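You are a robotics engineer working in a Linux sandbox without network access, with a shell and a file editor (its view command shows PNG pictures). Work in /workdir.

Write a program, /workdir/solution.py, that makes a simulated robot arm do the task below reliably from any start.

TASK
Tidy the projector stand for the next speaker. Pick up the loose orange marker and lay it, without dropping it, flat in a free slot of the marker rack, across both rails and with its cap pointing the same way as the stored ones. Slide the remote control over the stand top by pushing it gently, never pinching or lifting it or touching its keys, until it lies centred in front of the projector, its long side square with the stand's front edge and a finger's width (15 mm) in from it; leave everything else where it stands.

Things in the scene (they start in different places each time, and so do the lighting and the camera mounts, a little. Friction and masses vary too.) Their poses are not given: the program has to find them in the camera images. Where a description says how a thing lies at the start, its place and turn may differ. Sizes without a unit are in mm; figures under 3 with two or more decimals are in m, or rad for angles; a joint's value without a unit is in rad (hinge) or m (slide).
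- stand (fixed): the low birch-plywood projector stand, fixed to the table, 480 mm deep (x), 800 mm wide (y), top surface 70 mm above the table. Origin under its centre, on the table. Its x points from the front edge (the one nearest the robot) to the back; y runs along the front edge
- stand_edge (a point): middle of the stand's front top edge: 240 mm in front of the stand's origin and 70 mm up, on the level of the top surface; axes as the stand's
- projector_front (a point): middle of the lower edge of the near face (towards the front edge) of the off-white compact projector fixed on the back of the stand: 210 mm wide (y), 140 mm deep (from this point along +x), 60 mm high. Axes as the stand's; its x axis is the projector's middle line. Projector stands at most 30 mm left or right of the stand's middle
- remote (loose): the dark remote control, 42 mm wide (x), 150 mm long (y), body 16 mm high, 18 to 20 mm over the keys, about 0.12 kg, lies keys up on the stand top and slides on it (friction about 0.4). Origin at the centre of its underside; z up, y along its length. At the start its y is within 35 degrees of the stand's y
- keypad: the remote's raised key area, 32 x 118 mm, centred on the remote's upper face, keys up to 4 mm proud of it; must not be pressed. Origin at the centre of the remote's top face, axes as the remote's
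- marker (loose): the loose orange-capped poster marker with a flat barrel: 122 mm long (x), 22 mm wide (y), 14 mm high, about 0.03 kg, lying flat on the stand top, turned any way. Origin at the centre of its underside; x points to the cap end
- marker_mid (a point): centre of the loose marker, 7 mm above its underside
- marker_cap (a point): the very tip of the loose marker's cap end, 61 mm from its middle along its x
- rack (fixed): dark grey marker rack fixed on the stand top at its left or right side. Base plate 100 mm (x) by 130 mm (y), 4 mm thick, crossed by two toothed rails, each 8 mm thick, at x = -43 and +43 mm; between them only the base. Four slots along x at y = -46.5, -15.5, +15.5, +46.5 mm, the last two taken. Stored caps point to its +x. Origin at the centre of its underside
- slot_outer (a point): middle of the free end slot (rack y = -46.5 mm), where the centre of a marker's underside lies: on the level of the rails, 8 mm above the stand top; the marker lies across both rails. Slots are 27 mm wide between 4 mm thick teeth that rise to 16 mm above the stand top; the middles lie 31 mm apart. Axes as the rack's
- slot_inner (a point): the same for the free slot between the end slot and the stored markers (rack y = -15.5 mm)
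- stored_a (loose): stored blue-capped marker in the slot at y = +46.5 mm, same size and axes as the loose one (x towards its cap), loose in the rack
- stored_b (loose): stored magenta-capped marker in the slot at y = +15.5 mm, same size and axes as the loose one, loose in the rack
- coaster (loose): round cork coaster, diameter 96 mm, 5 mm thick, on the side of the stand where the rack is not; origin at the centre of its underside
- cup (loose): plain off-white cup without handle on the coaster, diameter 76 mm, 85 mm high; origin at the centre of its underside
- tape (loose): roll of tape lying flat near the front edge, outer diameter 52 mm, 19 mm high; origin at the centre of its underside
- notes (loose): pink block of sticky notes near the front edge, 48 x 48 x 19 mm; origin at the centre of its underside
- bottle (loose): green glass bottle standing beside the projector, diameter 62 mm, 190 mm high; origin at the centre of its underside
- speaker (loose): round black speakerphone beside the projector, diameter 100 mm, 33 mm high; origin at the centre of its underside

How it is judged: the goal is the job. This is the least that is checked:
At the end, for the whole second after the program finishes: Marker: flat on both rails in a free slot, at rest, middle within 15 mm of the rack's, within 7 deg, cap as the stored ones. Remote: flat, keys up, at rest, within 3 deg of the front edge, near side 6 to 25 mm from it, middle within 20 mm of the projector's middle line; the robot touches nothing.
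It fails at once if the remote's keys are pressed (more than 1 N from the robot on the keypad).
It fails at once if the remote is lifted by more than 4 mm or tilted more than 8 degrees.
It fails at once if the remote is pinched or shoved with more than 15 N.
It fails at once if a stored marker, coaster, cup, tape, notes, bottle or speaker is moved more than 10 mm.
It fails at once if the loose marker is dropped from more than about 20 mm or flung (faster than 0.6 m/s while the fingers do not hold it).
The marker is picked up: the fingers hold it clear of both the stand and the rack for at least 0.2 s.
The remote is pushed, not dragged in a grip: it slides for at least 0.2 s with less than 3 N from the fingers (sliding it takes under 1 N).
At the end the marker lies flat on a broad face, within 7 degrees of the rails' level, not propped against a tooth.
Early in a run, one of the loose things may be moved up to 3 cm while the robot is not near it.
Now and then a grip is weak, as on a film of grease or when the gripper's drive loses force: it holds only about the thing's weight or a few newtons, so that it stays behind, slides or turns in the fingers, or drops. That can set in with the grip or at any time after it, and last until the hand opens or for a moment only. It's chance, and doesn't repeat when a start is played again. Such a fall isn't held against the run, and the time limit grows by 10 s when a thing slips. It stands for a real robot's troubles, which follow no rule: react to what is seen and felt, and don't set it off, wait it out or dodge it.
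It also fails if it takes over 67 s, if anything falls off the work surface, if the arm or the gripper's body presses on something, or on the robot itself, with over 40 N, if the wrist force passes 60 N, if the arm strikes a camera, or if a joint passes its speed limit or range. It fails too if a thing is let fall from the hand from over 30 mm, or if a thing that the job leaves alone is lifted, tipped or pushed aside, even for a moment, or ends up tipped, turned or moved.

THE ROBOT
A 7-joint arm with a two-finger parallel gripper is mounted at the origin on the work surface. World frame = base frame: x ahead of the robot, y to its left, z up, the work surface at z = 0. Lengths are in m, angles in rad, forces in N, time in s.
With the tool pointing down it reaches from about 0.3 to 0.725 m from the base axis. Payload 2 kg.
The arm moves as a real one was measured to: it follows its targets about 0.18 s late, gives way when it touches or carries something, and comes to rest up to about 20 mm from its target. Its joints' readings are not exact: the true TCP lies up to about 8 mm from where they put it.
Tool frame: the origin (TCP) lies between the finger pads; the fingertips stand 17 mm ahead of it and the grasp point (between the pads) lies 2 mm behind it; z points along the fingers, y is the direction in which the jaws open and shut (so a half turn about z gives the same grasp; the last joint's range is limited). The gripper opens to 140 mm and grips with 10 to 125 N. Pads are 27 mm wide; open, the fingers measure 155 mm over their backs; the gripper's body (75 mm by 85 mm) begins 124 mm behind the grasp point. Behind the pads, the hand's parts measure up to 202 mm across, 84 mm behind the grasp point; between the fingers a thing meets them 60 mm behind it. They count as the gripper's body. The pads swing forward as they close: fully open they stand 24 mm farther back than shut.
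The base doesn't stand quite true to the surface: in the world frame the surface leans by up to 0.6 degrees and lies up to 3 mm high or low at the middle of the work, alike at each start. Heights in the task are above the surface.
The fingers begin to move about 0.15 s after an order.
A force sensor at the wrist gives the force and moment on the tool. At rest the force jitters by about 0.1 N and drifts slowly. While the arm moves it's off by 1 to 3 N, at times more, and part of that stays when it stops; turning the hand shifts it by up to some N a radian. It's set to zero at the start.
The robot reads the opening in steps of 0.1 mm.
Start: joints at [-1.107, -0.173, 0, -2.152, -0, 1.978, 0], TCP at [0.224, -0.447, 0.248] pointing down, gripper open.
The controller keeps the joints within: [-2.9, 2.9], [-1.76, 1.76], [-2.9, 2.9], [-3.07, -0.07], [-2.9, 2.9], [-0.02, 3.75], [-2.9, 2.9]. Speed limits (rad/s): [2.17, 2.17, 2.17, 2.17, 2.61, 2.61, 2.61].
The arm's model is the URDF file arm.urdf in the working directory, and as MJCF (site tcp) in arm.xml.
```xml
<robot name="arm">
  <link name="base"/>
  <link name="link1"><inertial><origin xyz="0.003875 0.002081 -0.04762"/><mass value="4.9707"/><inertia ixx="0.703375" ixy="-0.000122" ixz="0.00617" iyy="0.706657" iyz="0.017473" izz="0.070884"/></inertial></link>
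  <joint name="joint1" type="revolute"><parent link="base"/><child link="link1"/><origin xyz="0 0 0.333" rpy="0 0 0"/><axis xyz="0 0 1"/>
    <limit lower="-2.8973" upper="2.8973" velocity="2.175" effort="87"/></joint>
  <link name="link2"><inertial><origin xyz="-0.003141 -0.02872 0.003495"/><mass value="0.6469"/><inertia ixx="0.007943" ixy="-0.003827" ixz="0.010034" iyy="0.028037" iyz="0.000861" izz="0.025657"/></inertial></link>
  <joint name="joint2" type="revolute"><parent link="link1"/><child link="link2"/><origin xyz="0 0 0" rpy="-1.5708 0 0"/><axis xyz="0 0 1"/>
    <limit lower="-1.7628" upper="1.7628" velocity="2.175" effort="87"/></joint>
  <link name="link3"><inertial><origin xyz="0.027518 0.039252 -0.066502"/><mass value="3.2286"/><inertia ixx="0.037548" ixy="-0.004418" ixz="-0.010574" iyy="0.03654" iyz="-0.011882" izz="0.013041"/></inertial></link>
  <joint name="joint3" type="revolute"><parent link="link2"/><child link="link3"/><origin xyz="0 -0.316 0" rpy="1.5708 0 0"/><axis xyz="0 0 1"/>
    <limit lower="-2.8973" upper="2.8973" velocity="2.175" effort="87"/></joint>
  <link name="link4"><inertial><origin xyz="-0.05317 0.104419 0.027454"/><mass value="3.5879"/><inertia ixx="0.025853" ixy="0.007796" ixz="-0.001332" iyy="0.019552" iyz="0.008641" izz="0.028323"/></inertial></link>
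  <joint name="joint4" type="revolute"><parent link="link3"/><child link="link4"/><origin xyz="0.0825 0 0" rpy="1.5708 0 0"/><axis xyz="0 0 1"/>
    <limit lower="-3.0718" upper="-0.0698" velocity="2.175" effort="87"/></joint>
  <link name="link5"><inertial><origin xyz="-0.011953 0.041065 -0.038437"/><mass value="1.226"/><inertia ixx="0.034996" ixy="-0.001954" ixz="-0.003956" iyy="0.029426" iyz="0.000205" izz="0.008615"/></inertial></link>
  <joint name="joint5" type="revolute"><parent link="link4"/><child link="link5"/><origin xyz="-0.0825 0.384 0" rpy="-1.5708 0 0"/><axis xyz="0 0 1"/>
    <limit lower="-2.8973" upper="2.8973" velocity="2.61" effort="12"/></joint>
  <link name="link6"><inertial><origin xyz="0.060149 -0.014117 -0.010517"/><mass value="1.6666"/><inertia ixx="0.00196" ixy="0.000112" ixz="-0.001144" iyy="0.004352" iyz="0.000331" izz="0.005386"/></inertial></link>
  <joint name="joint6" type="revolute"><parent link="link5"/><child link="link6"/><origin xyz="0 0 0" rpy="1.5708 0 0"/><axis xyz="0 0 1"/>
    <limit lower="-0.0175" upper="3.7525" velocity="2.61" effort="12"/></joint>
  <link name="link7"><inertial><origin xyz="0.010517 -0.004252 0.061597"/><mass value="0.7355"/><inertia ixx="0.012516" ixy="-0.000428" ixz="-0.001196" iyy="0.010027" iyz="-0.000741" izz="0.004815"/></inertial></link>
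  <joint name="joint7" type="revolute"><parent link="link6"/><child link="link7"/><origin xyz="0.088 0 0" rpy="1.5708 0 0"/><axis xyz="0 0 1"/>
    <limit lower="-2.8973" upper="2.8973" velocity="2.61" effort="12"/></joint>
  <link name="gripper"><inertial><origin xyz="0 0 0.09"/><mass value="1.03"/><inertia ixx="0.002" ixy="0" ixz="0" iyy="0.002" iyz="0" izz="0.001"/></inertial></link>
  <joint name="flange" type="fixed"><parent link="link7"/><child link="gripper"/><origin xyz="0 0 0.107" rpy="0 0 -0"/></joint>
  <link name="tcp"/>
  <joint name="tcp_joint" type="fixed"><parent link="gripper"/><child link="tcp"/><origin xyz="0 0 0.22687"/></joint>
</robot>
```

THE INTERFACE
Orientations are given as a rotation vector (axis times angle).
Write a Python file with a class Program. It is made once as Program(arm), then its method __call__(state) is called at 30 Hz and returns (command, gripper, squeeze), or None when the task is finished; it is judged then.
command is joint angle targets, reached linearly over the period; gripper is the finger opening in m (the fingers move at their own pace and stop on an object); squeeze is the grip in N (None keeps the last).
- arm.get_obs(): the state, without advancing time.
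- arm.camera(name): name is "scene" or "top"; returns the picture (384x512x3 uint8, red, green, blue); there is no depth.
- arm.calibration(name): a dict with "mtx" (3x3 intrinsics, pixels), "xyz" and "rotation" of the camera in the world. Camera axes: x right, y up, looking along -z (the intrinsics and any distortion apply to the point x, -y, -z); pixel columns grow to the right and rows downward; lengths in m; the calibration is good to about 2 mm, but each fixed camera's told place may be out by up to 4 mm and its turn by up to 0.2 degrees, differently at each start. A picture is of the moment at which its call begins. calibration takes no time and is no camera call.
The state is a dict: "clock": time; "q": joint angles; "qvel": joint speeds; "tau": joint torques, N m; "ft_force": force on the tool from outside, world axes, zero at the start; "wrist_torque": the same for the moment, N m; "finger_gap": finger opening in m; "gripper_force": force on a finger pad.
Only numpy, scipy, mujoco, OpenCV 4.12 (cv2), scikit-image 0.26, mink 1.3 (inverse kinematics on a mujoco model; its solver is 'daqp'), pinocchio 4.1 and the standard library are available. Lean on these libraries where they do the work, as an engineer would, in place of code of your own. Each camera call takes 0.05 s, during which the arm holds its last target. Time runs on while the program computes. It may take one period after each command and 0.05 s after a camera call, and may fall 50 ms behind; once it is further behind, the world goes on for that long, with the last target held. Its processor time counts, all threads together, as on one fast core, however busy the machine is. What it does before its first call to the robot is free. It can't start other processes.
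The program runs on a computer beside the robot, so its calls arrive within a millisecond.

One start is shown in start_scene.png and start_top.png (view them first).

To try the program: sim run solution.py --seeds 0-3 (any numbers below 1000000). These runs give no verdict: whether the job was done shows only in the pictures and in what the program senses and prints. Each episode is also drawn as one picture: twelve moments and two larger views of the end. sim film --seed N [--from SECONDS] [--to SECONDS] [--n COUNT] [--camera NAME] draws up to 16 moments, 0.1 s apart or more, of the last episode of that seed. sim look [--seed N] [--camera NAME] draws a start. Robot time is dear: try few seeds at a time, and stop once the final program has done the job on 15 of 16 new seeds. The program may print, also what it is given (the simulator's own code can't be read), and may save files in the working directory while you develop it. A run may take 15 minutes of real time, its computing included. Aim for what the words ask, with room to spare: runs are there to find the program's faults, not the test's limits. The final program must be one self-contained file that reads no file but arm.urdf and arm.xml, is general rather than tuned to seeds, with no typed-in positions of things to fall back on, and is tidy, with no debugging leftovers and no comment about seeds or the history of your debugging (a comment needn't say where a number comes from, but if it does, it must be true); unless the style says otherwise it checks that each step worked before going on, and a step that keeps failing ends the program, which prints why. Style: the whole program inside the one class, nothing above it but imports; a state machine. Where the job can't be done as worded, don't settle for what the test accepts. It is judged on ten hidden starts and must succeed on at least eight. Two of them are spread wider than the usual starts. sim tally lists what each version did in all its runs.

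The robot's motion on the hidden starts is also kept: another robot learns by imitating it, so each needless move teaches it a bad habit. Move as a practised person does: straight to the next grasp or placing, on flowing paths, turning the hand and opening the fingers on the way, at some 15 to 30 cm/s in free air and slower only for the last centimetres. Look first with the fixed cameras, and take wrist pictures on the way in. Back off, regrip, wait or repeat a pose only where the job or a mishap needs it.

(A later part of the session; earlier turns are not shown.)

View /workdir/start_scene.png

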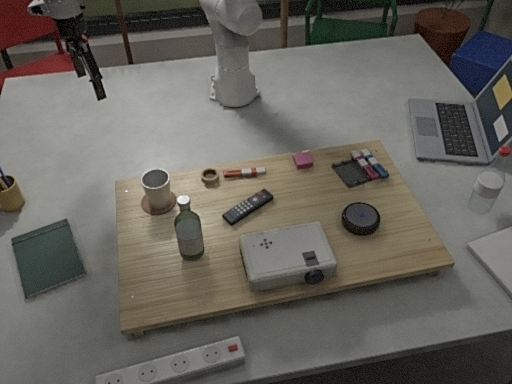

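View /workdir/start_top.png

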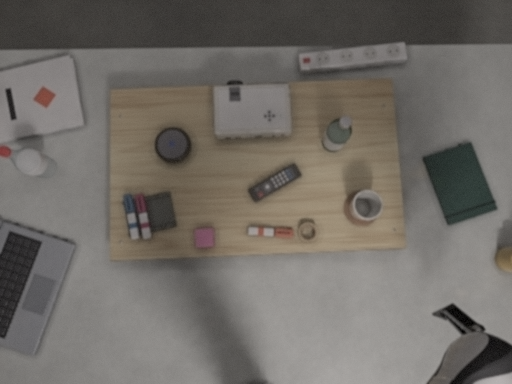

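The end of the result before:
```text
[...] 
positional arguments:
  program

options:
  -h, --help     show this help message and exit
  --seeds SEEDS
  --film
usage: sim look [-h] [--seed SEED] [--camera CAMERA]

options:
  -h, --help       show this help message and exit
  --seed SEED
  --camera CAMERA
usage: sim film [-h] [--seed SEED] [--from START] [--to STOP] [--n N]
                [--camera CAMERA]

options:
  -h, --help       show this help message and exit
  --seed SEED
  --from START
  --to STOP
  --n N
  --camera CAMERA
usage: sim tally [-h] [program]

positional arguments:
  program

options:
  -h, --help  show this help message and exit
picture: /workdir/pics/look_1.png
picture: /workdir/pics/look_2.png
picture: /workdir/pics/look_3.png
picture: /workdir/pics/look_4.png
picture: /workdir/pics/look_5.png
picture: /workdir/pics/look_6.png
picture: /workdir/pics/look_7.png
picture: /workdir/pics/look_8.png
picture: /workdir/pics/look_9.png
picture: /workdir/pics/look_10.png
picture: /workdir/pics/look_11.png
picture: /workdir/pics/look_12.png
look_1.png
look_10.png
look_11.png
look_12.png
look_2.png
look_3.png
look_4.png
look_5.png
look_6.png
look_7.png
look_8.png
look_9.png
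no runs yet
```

```bash
cd /workdir; python -c "
import cv2,numpy as np
ims=[cv2.imread(f'pics/look_{i}.png') for i in range(1,13)]
print(ims[0].shape)
cv2.imwrite('m.png',np.vstack([np.hstack(ims[i*3:i*3+3]) for i in range(4)]))
"
```

View /workdir/m.png

```text
(384, 512, 3)
```

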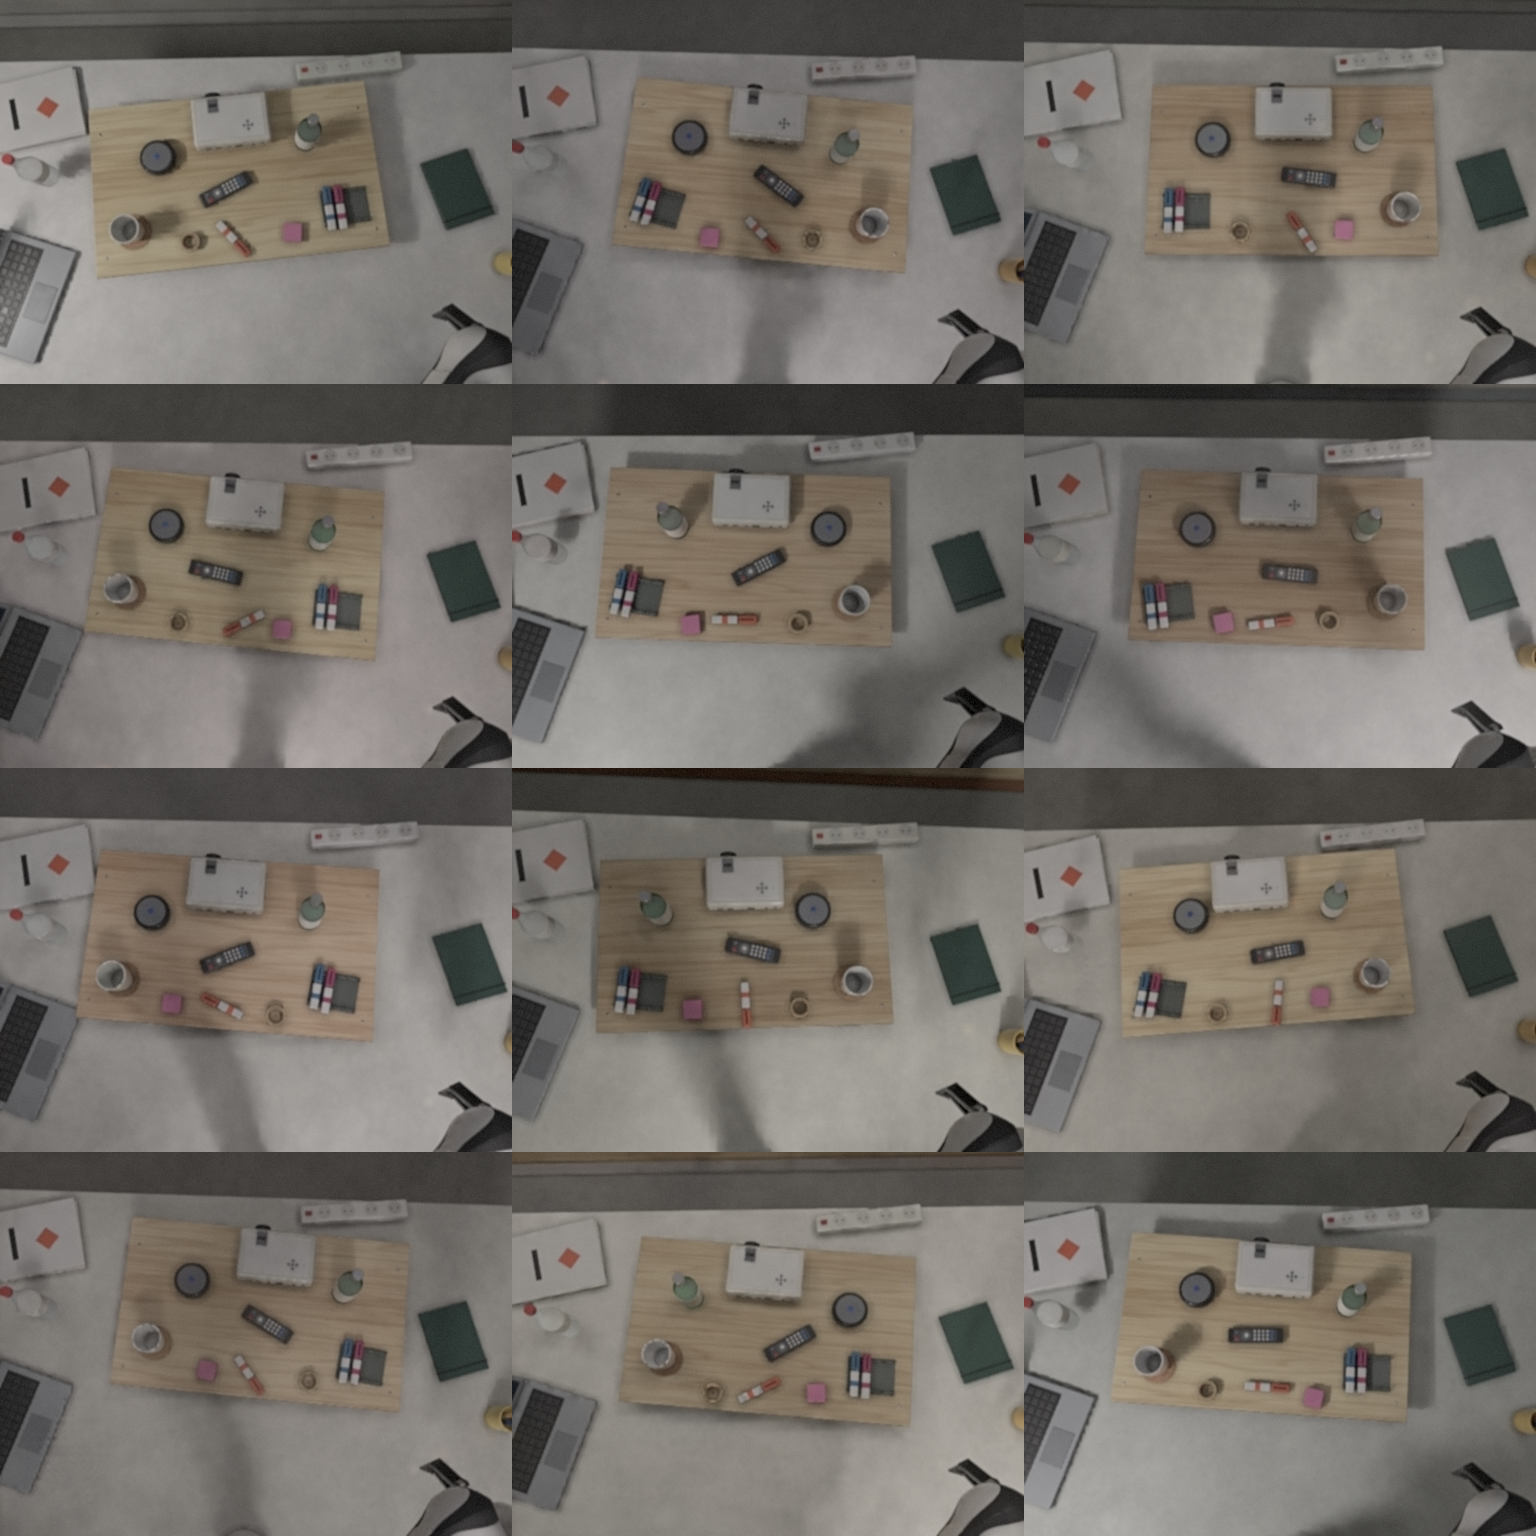

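```bash
cd /workdir; mkdir -p data; cat > grab.py <<'E'
import numpy as np, pickle, time, os
class Program:
    def __init__(s, arm):
        s.arm=arm
    def __call__(s, st):
        a=s.arm
        d=dict(cal={n:a.calibration(n) for n in('top','scene')}, st=st, im={n:[a.camera(n) for _ in range(2)] for n in('top','scene')})
        k=len(os.listdir('data'))
        pickle.dump(d,open(f'data/s{k}_{os.getpid()}.pkl','wb'))
        print(k,d['cal'],st)
        return None
E
time sim run grab.py --seeds 0-1; ls data pics
```

```text
seed 0: ran (1.5 s)
  peaks (forces smoothed over 0.04 s; joint_speed as a share of its limit): {'wrist_N': 0.08, 'joint_speed': 0.0}
  printed:
    1 {'top': {'mtx': array([[423.29065684,   0.        , 259.46818779],
           [  0.        , 423.29065684, 195.8220897 ],
           [  0.        ,   0.        ,   1.        ]]), 'xyz': array([ 0.41224554, -0.01917654,  1.2029204 ]), 'rotation': array([ 0.12231784, -0.13059547, -1.57262345])}, 'scene': {'mtx': array([[493.62845292,   0.        , 259.7475101 ],
           [  0.        , 493.62845292, 190.22182116],
           [  0.        ,   0.        ,   1.        ]]), 'xyz': array([ 1.48200335, -0.18234886,  1.09312444]), 'rotation': array([0.60993722, 0.50133457, 1.31909308])}} {'clock': 0.0, 'q': array([-1.10700909e+00, -1.72173959e-01,  1.81820257e-05, -2.15502332e+00,
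           -1.02135595e-07,  1.97841465e+00,  1.71878028e-05]), 'qvel': array([-1.27760992e-03,  2.56485939e-04, -1.33528384e-03,  1.53045952e-04,
            3.48577626e-04,  1.78876457e-03, -4.09963184e-05]), 'tau': array([ -0.22133652, -26.28443255,  -0.36283978,  24.39551442,
             0.63998269,   2.6796076 ,   0.05764026]), 'ft_force': array([0., 0., 0.]), 'wrist_torque': array([-0.00180195, -0.00116557, -0.00271042]), 'gripper_force': 0.0, 'finger_gap': 0.14006}
seed 1: ran (1.5 s)
  peaks (forces smoothed over 0.04 s; joint_speed as a share of its limit): {'wrist_N': 0.08, 'joint_speed': 0.0}
  printed:
    0 {'top': {'mtx': array([[423.29065684,   0.        , 259.46818779],
           [  0.        , 423.29065684, 195.8220897 ],
           [  0.        ,   0.        ,   1.        ]]), 'xyz': array([ 0.39699362, -0.00929434,  1.22539228]), 'rotation': array([ 0.13215498, -0.13486064, -1.58662844])}, 'scene': {'mtx': array([[493.62845292,   0.        , 259.7475101 ],
           [  0.        , 493.62845292, 190.22182116],
           [  0.        ,   0.        ,   1.        ]]), 'xyz': array([ 1.48428579, -0.20445112,  1.05674893]), 'rotation': array([0.63367439, 0.50160551, 1.28863935])}} {'clock': 0.0, 'q': array([-1.10699801e+00, -1.72163803e-01,  2.72760077e-06, -2.15503435e+00,
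            3.02831041e-06,  1.97844396e+00, -4.71600008e-06]), 'qvel': array([-0.00110388,  0.00069769,  0.0009313 ,  0.0011808 ,  0.0004977 ,
            0.00088699,  0.00029936]), 'tau': array([ -0.21608623, -26.24536543,  -0.34405878,  24.44201947,
             0.67478319,   2.69461211,   0.05702857]), 'ft_force': array([0., 0., 0.]), 'wrist_torque': array([ 0.00267467, -0.00611953,  0.00181053]), 'gripper_force': 0.0, 'finger_gap': 0.14006}
2 run
data:
s0_1538.pkl
s1_1537.pkl

pics:
look_1.png
look_10.png
look_11.png
look_12.png
look_2.png
look_3.png
look_4.png
look_5.png
look_6.png
look_7.png
look_8.png
look_9.png

real	0m4.366s
user	0m0.040s
sys	0m0.007s
```

```bash
cd /workdir; mv data/s1_* data/d0.pkl; mv data/s0_* data/d1.pkl; sed -i 's/print(k.*/pass/' grab.py; for s in 2 3 4 5 6 7 8 9 10 11 12 13; do sim run grab.py --seeds $s >/dev/null; mv data/s*_* data/d$s.pkl; done; ls data
cat > vis.py <<'E'
import numpy as np, cv2, pickle
from scipy.spatial.transform import Rotation as Ro
def load(i): return pickle.load(open(f'data/d{i}.pkl','rb'))
def proj(c,P):
    R=Ro.from_rotvec(c['rotation']).as_matrix()
    p=(np.asarray(P)-c['xyz'])@R*[1,-1,-1]
    p=p@c['mtx'].T
    return p[...,:2]/p[...,2:]
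def ortho(im,c,z,x0=0.25,x1=0.95,y0=-0.5,y1=0.5,res=0.001):
    X,Y=np.meshgrid(np.arange(x1,x0,-res),np.arange(y1,y0,-res),indexing='ij')
    uv=proj(c,np.stack([X,Y,np.full_like(X,z)],-1)).astype(np.float32)
    return cv2.remap(im,uv[...,0],uv[...,1],cv2.INTER_CUBIC)
E
python -c "
from vis import *
d=load(1)
o=[ortho(d['im'][n][0],d['cal'][n],0.07,res=0.0007) for n in ('top','scene')]
cv2.imwrite('m.png',cv2.convertScaleAbs(np.vstack(o)[...,::-1],alpha=1.4))
print(np.std(d['im']['top'][0].astype(float)-d['im']['top'][1],axis=(0,1)),np.std(d['im']['scene'][0].astype(float)-d['im']['scene'][1],axis=(0,1)))
"
```

View /workdir/m.png

```text
d0.pkl
d1.pkl
d10.pkl
d11.pkl
d12.pkl
d13.pkl
d2.pkl
d3.pkl
d4.pkl
d5.pkl
d6.pkl
d7.pkl
d8.pkl
d9.pkl
[2.15009186 2.1542402  2.15216338] [3.5635082  3.56385879 3.55875255]
```

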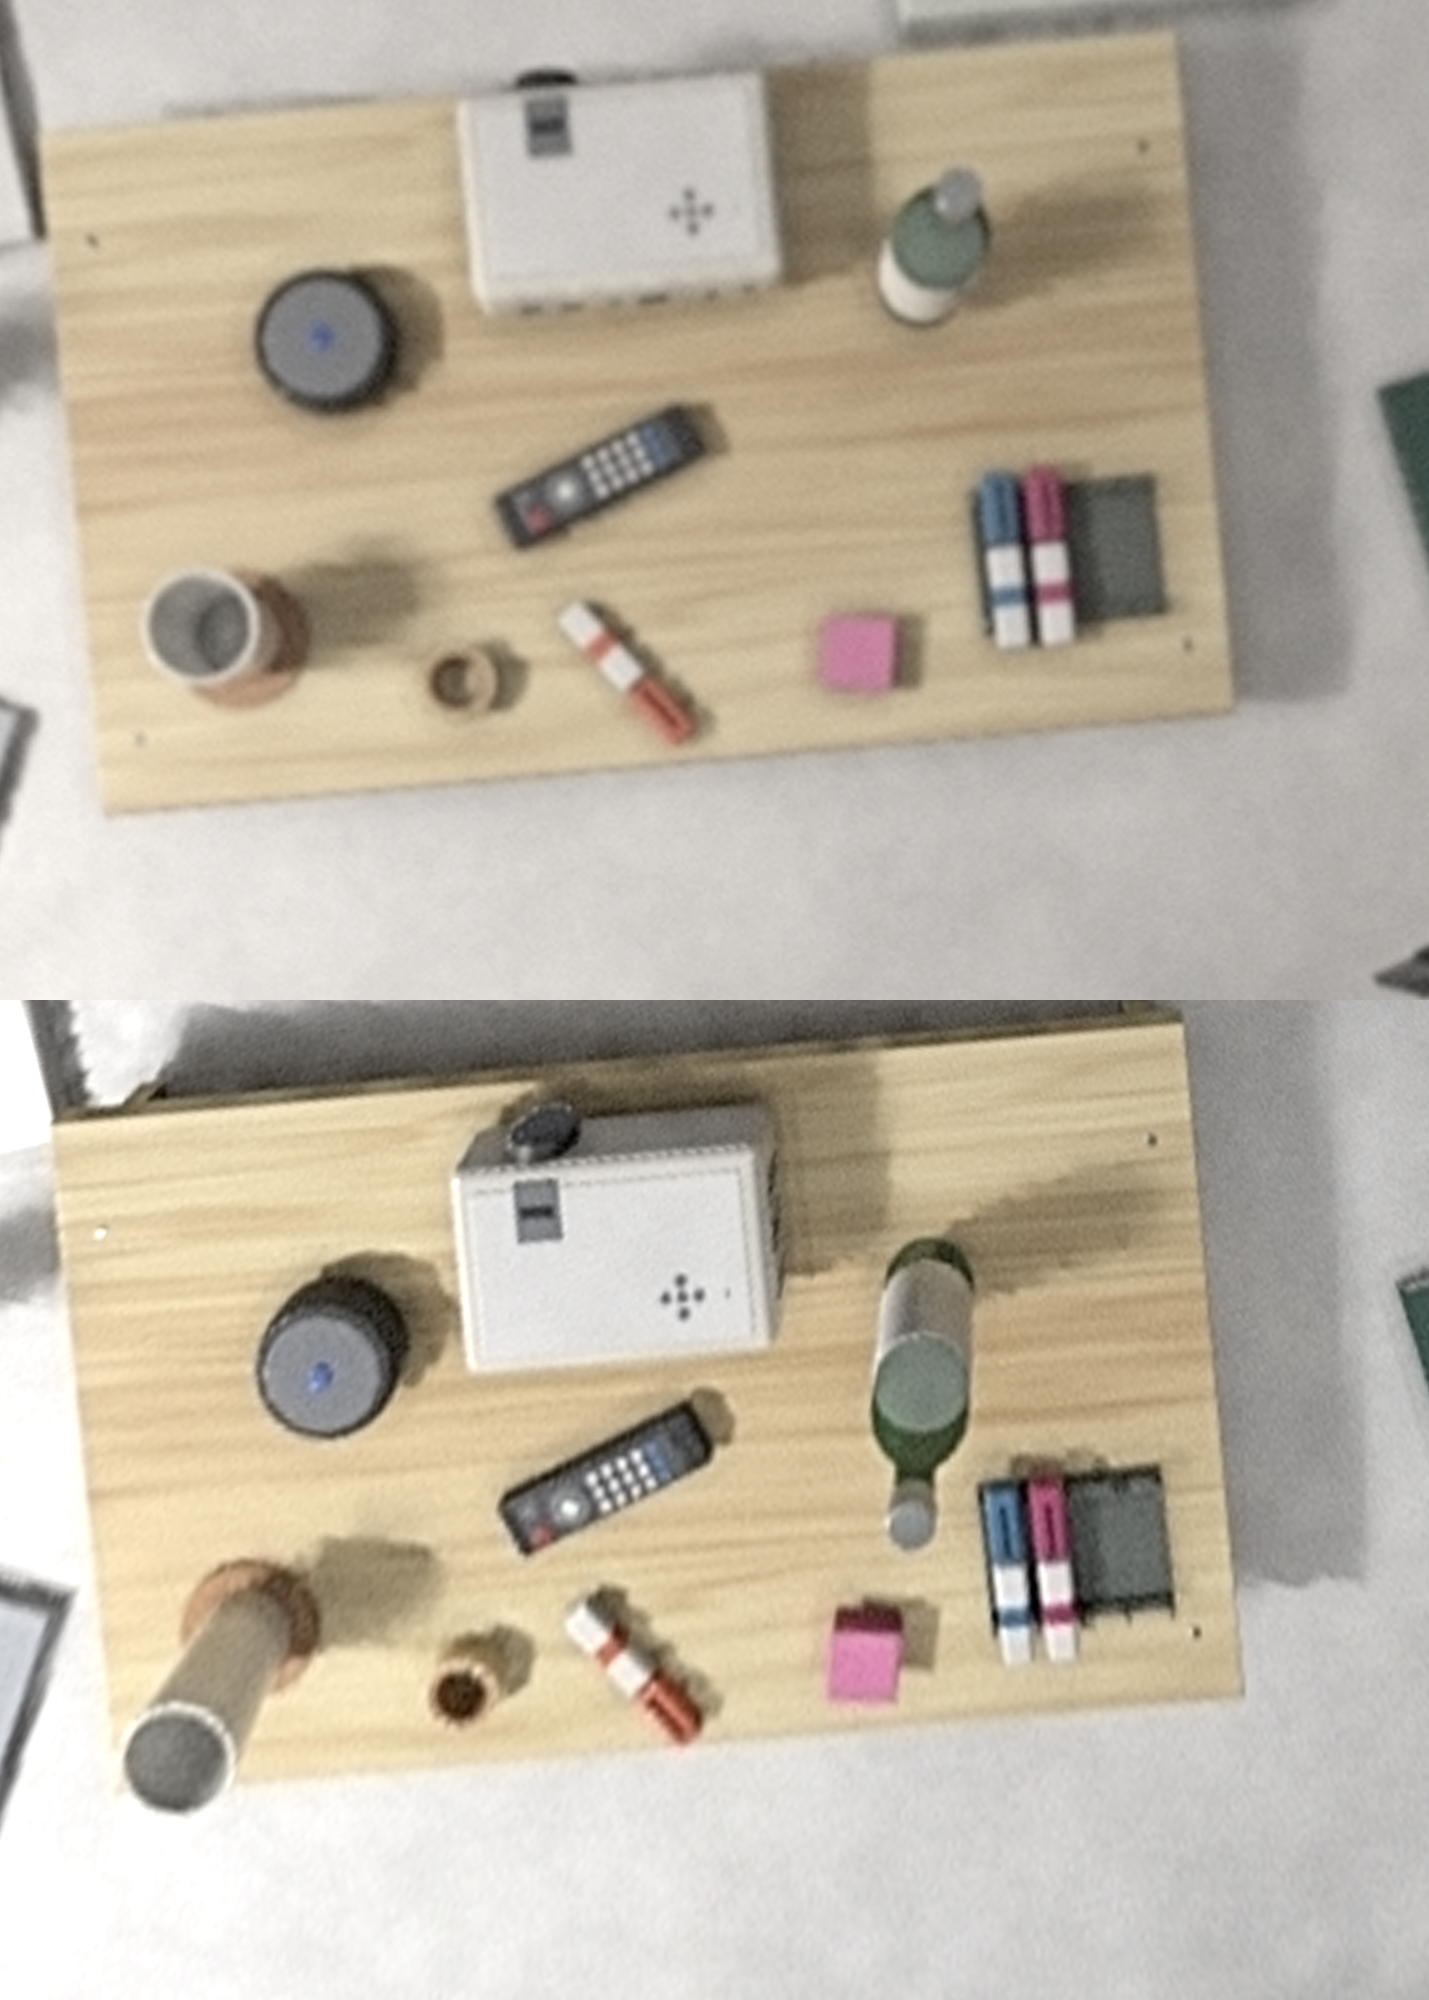

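```bash
cd /workdir; python -c "
from vis import *
ims=[load(i)['im']['scene'][0][100:360,80:490,::-1] for i in range(12)]
cv2.imwrite('m.png',cv2.resize(np.vstack([np.hstack(ims[i*3:i*3+3]) for i in range(4)]),None,fx=1.5,fy=1.5,interpolation=cv2.INTER_CUBIC))
d=load(1)
o=[ortho(np.mean(d['im'][n],0).astype(np.float32),d['cal'][n],0.085,0.39,0.68,-0.35,0.18,res=0.0003) for n in ('top','scene')]
cv2.imwrite('m2.png',cv2.convertScaleAbs(np.vstack(o)[...,::-1],alpha=1.4))
"
```

View /workdir/m.png

View /workdir/m2.png

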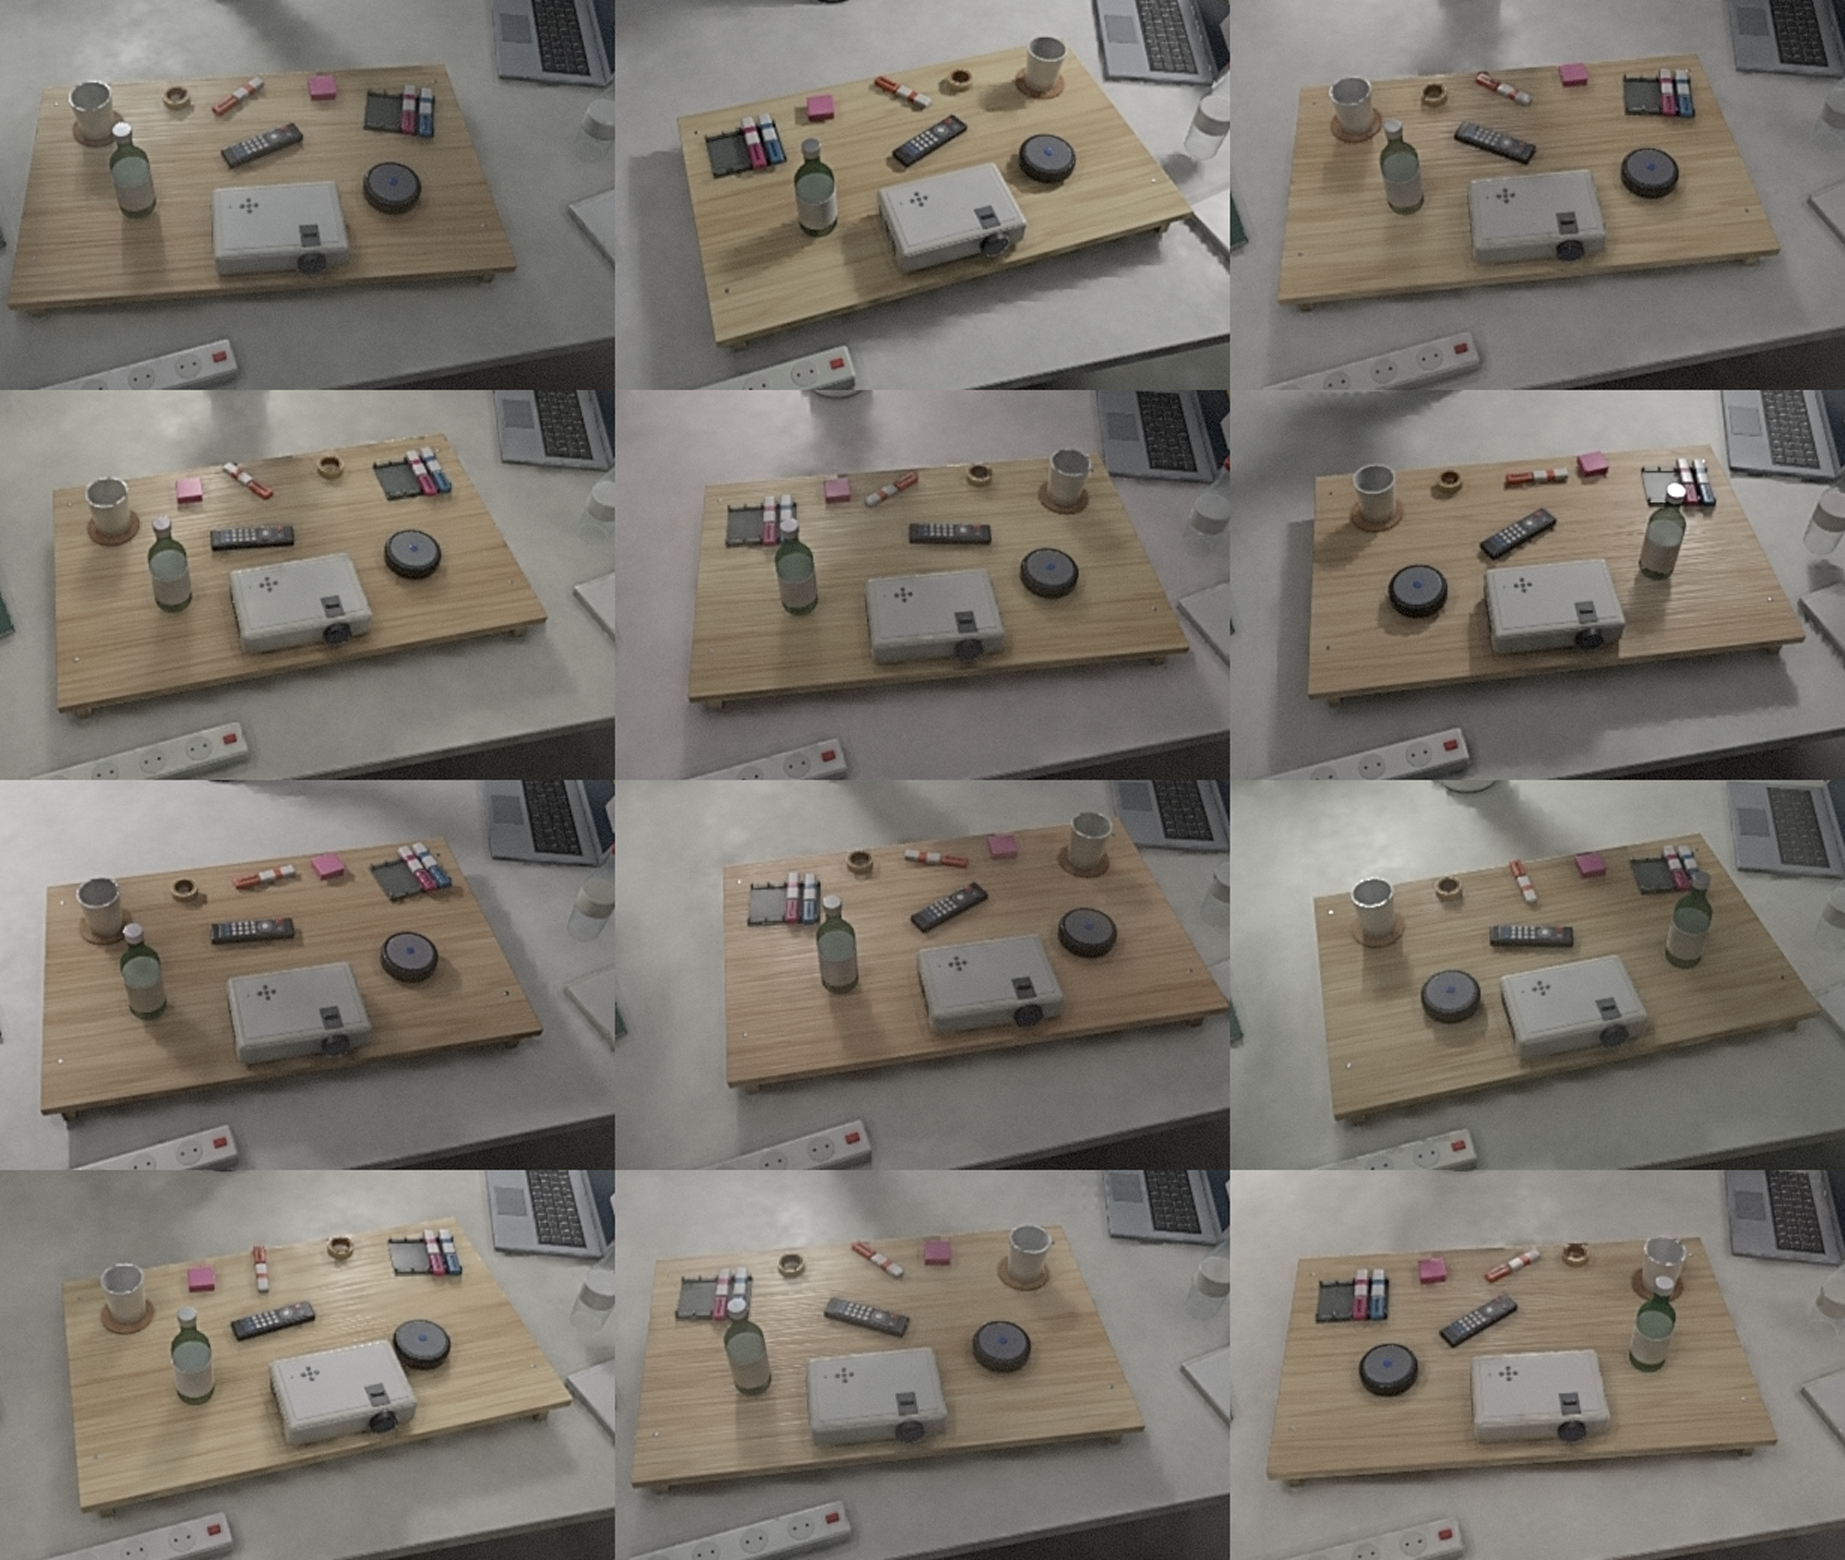

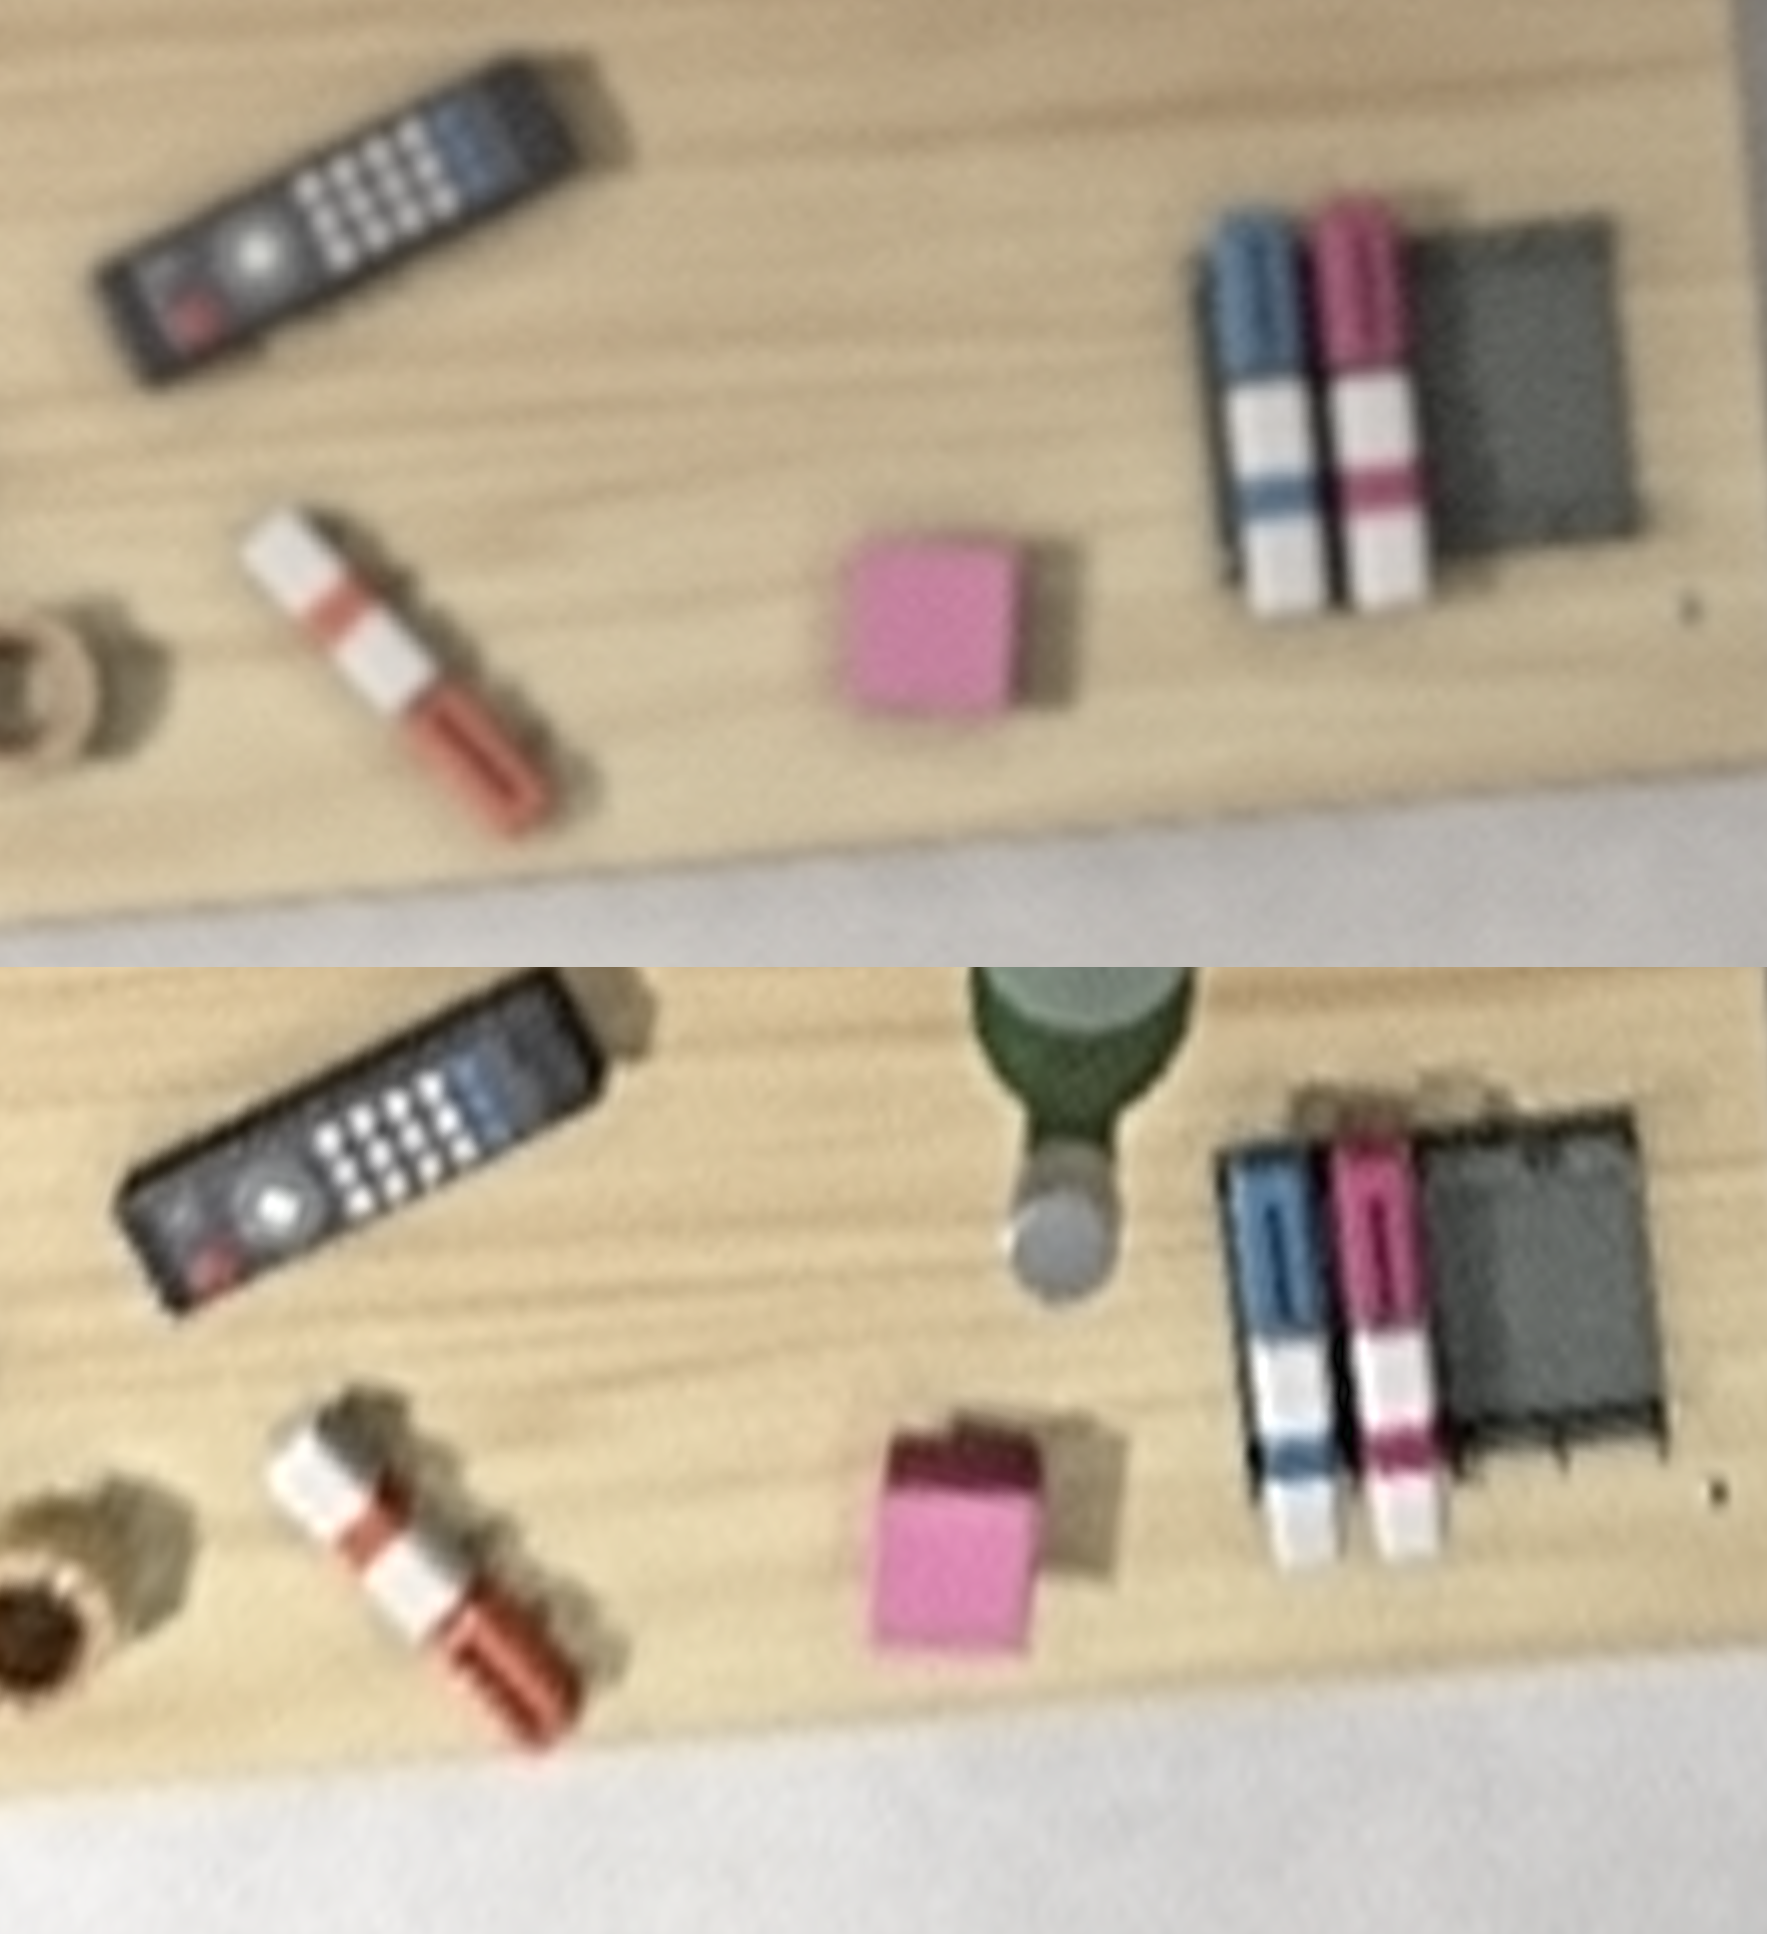

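```bash
cd /workdir; cat > exp1.py <<'E'
import numpy as np, pickle, mujoco, mink
class Program:
    def __init__(s, arm):
        s.arm=arm; s.m=mujoco.MjModel.from_xml_path('arm.xml'); s.c=mink.Configuration(s.m)
        s.ft=mink.FrameTask('tcp','site',1,1); s.pt=mink.PostureTask(s.m,[0,0,.03,0,0,0,0]); s.pt.set_target(np.zeros(7))
        s.g=s.run(); s.log=[]; s.ims=[]; s.grip=.14
    def ik(s,p):
        c,n=np.cos(p[3]),np.sin(p[3]); R=np.array([[c,n,0],[n,-c,0],[0,0,-1]])
        s.ft.set_target(mink.SE3.from_rotation_and_translation(mink.SO3.from_matrix(R),p[:3]))
        for _ in range(3): s.c.integrate_inplace(mink.solve_ik(s.c,[s.ft,s.pt],1,'daqp',damping=1e-6,limits=[]),1)
        return s.c.q.copy()
    def mv(s,p,T,w=0):
        p=np.array(p,float);n=int(T*30);a=s.p
        for i in range(1,n+1):
            u=i/n; yield s.ik(a+(p-a)*(10*u**3-15*u**4+6*u**5))
        s.p=p
        for i in range(int(w*30)): yield s.ik(p)
    def pic(s): s.ims.append((s.st,[s.arm.camera(n) for n in('top','scene')]))
    def run(s):
        s.c.update(s.st['q']); s.p=np.array([.224,-.447,.248,-1.107]); s.grip=.05
        yield from s.mv([.47,0.04,.2,0],2.2)
        yield from s.mv([.47,0.04,.125,0],1,1); s.pic(); s.grip=.022
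        yield from s.mv([.47,0.04,.16,0],.5)
        yield from s.mv([.52,-.31,.16,0],1.7)
        yield from s.mv([.52,-.31,.125,0],.7,1); s.pic()
        yield from s.mv([.52,-.29,.125,0],2,.3)
        yield from s.mv([.52,-.31,.125,0],2,.3)
        yield from s.mv([.5,.25,.22,0],2.3)
        yield from s.mv([.5,.25,.205,0],.5,.7); s.pic(); s.grip=.09
        yield from s.mv([.65,0,.13,0],1.5,.7); s.pic()
        yield from s.mv([.45,0,.13,0],3,.7); s.pic()
    def __call__(s, st):
        s.st=st
        q=next(s.g,None)
        if q is None:
            pickle.dump((s.log,s.ims),open('exp1.pkl','wb')); return None
        s.log.append((st,q)); return q,s.grip,20
E
sim run exp1.py --seeds 1
cat > an1.py <<'E'
import pickle,numpy as np,cv2,mujoco
log,ims=pickle.load(open('exp1.pkl','rb'))
cv2.imwrite('m.png',np.vstack([np.hstack([cv2.resize(i[60:300,100:420,::-1] if k==0 else i[40:280,100:420,::-1],None,fx=2,fy=2,interpolation=cv2.INTER_CUBIC) for k,i in enumerate(im[1])]) for im in ims]))
E
python an1.py; python -c "import matplotlib; print(matplotlib.__version__)"
```

View /workdir/m.png

```text
seed 1: ran (23.9 s)
  peaks (forces smoothed over 0.04 s; joint_speed as a share of its limit): {'wrist_N': 1.57, 'joint_speed': 0.53}
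seed 1 drawn, picture: /workdir/pics/film_15_1.png
1 run
Traceback (most recent call last):
  File "<string>", line 1, in <module>
    import matplotlib; print(matplotlib.__version__)
    ^^^^^^^^^^^^^^^^^
ModuleNotFoundError: No module named 'matplotlib'
```

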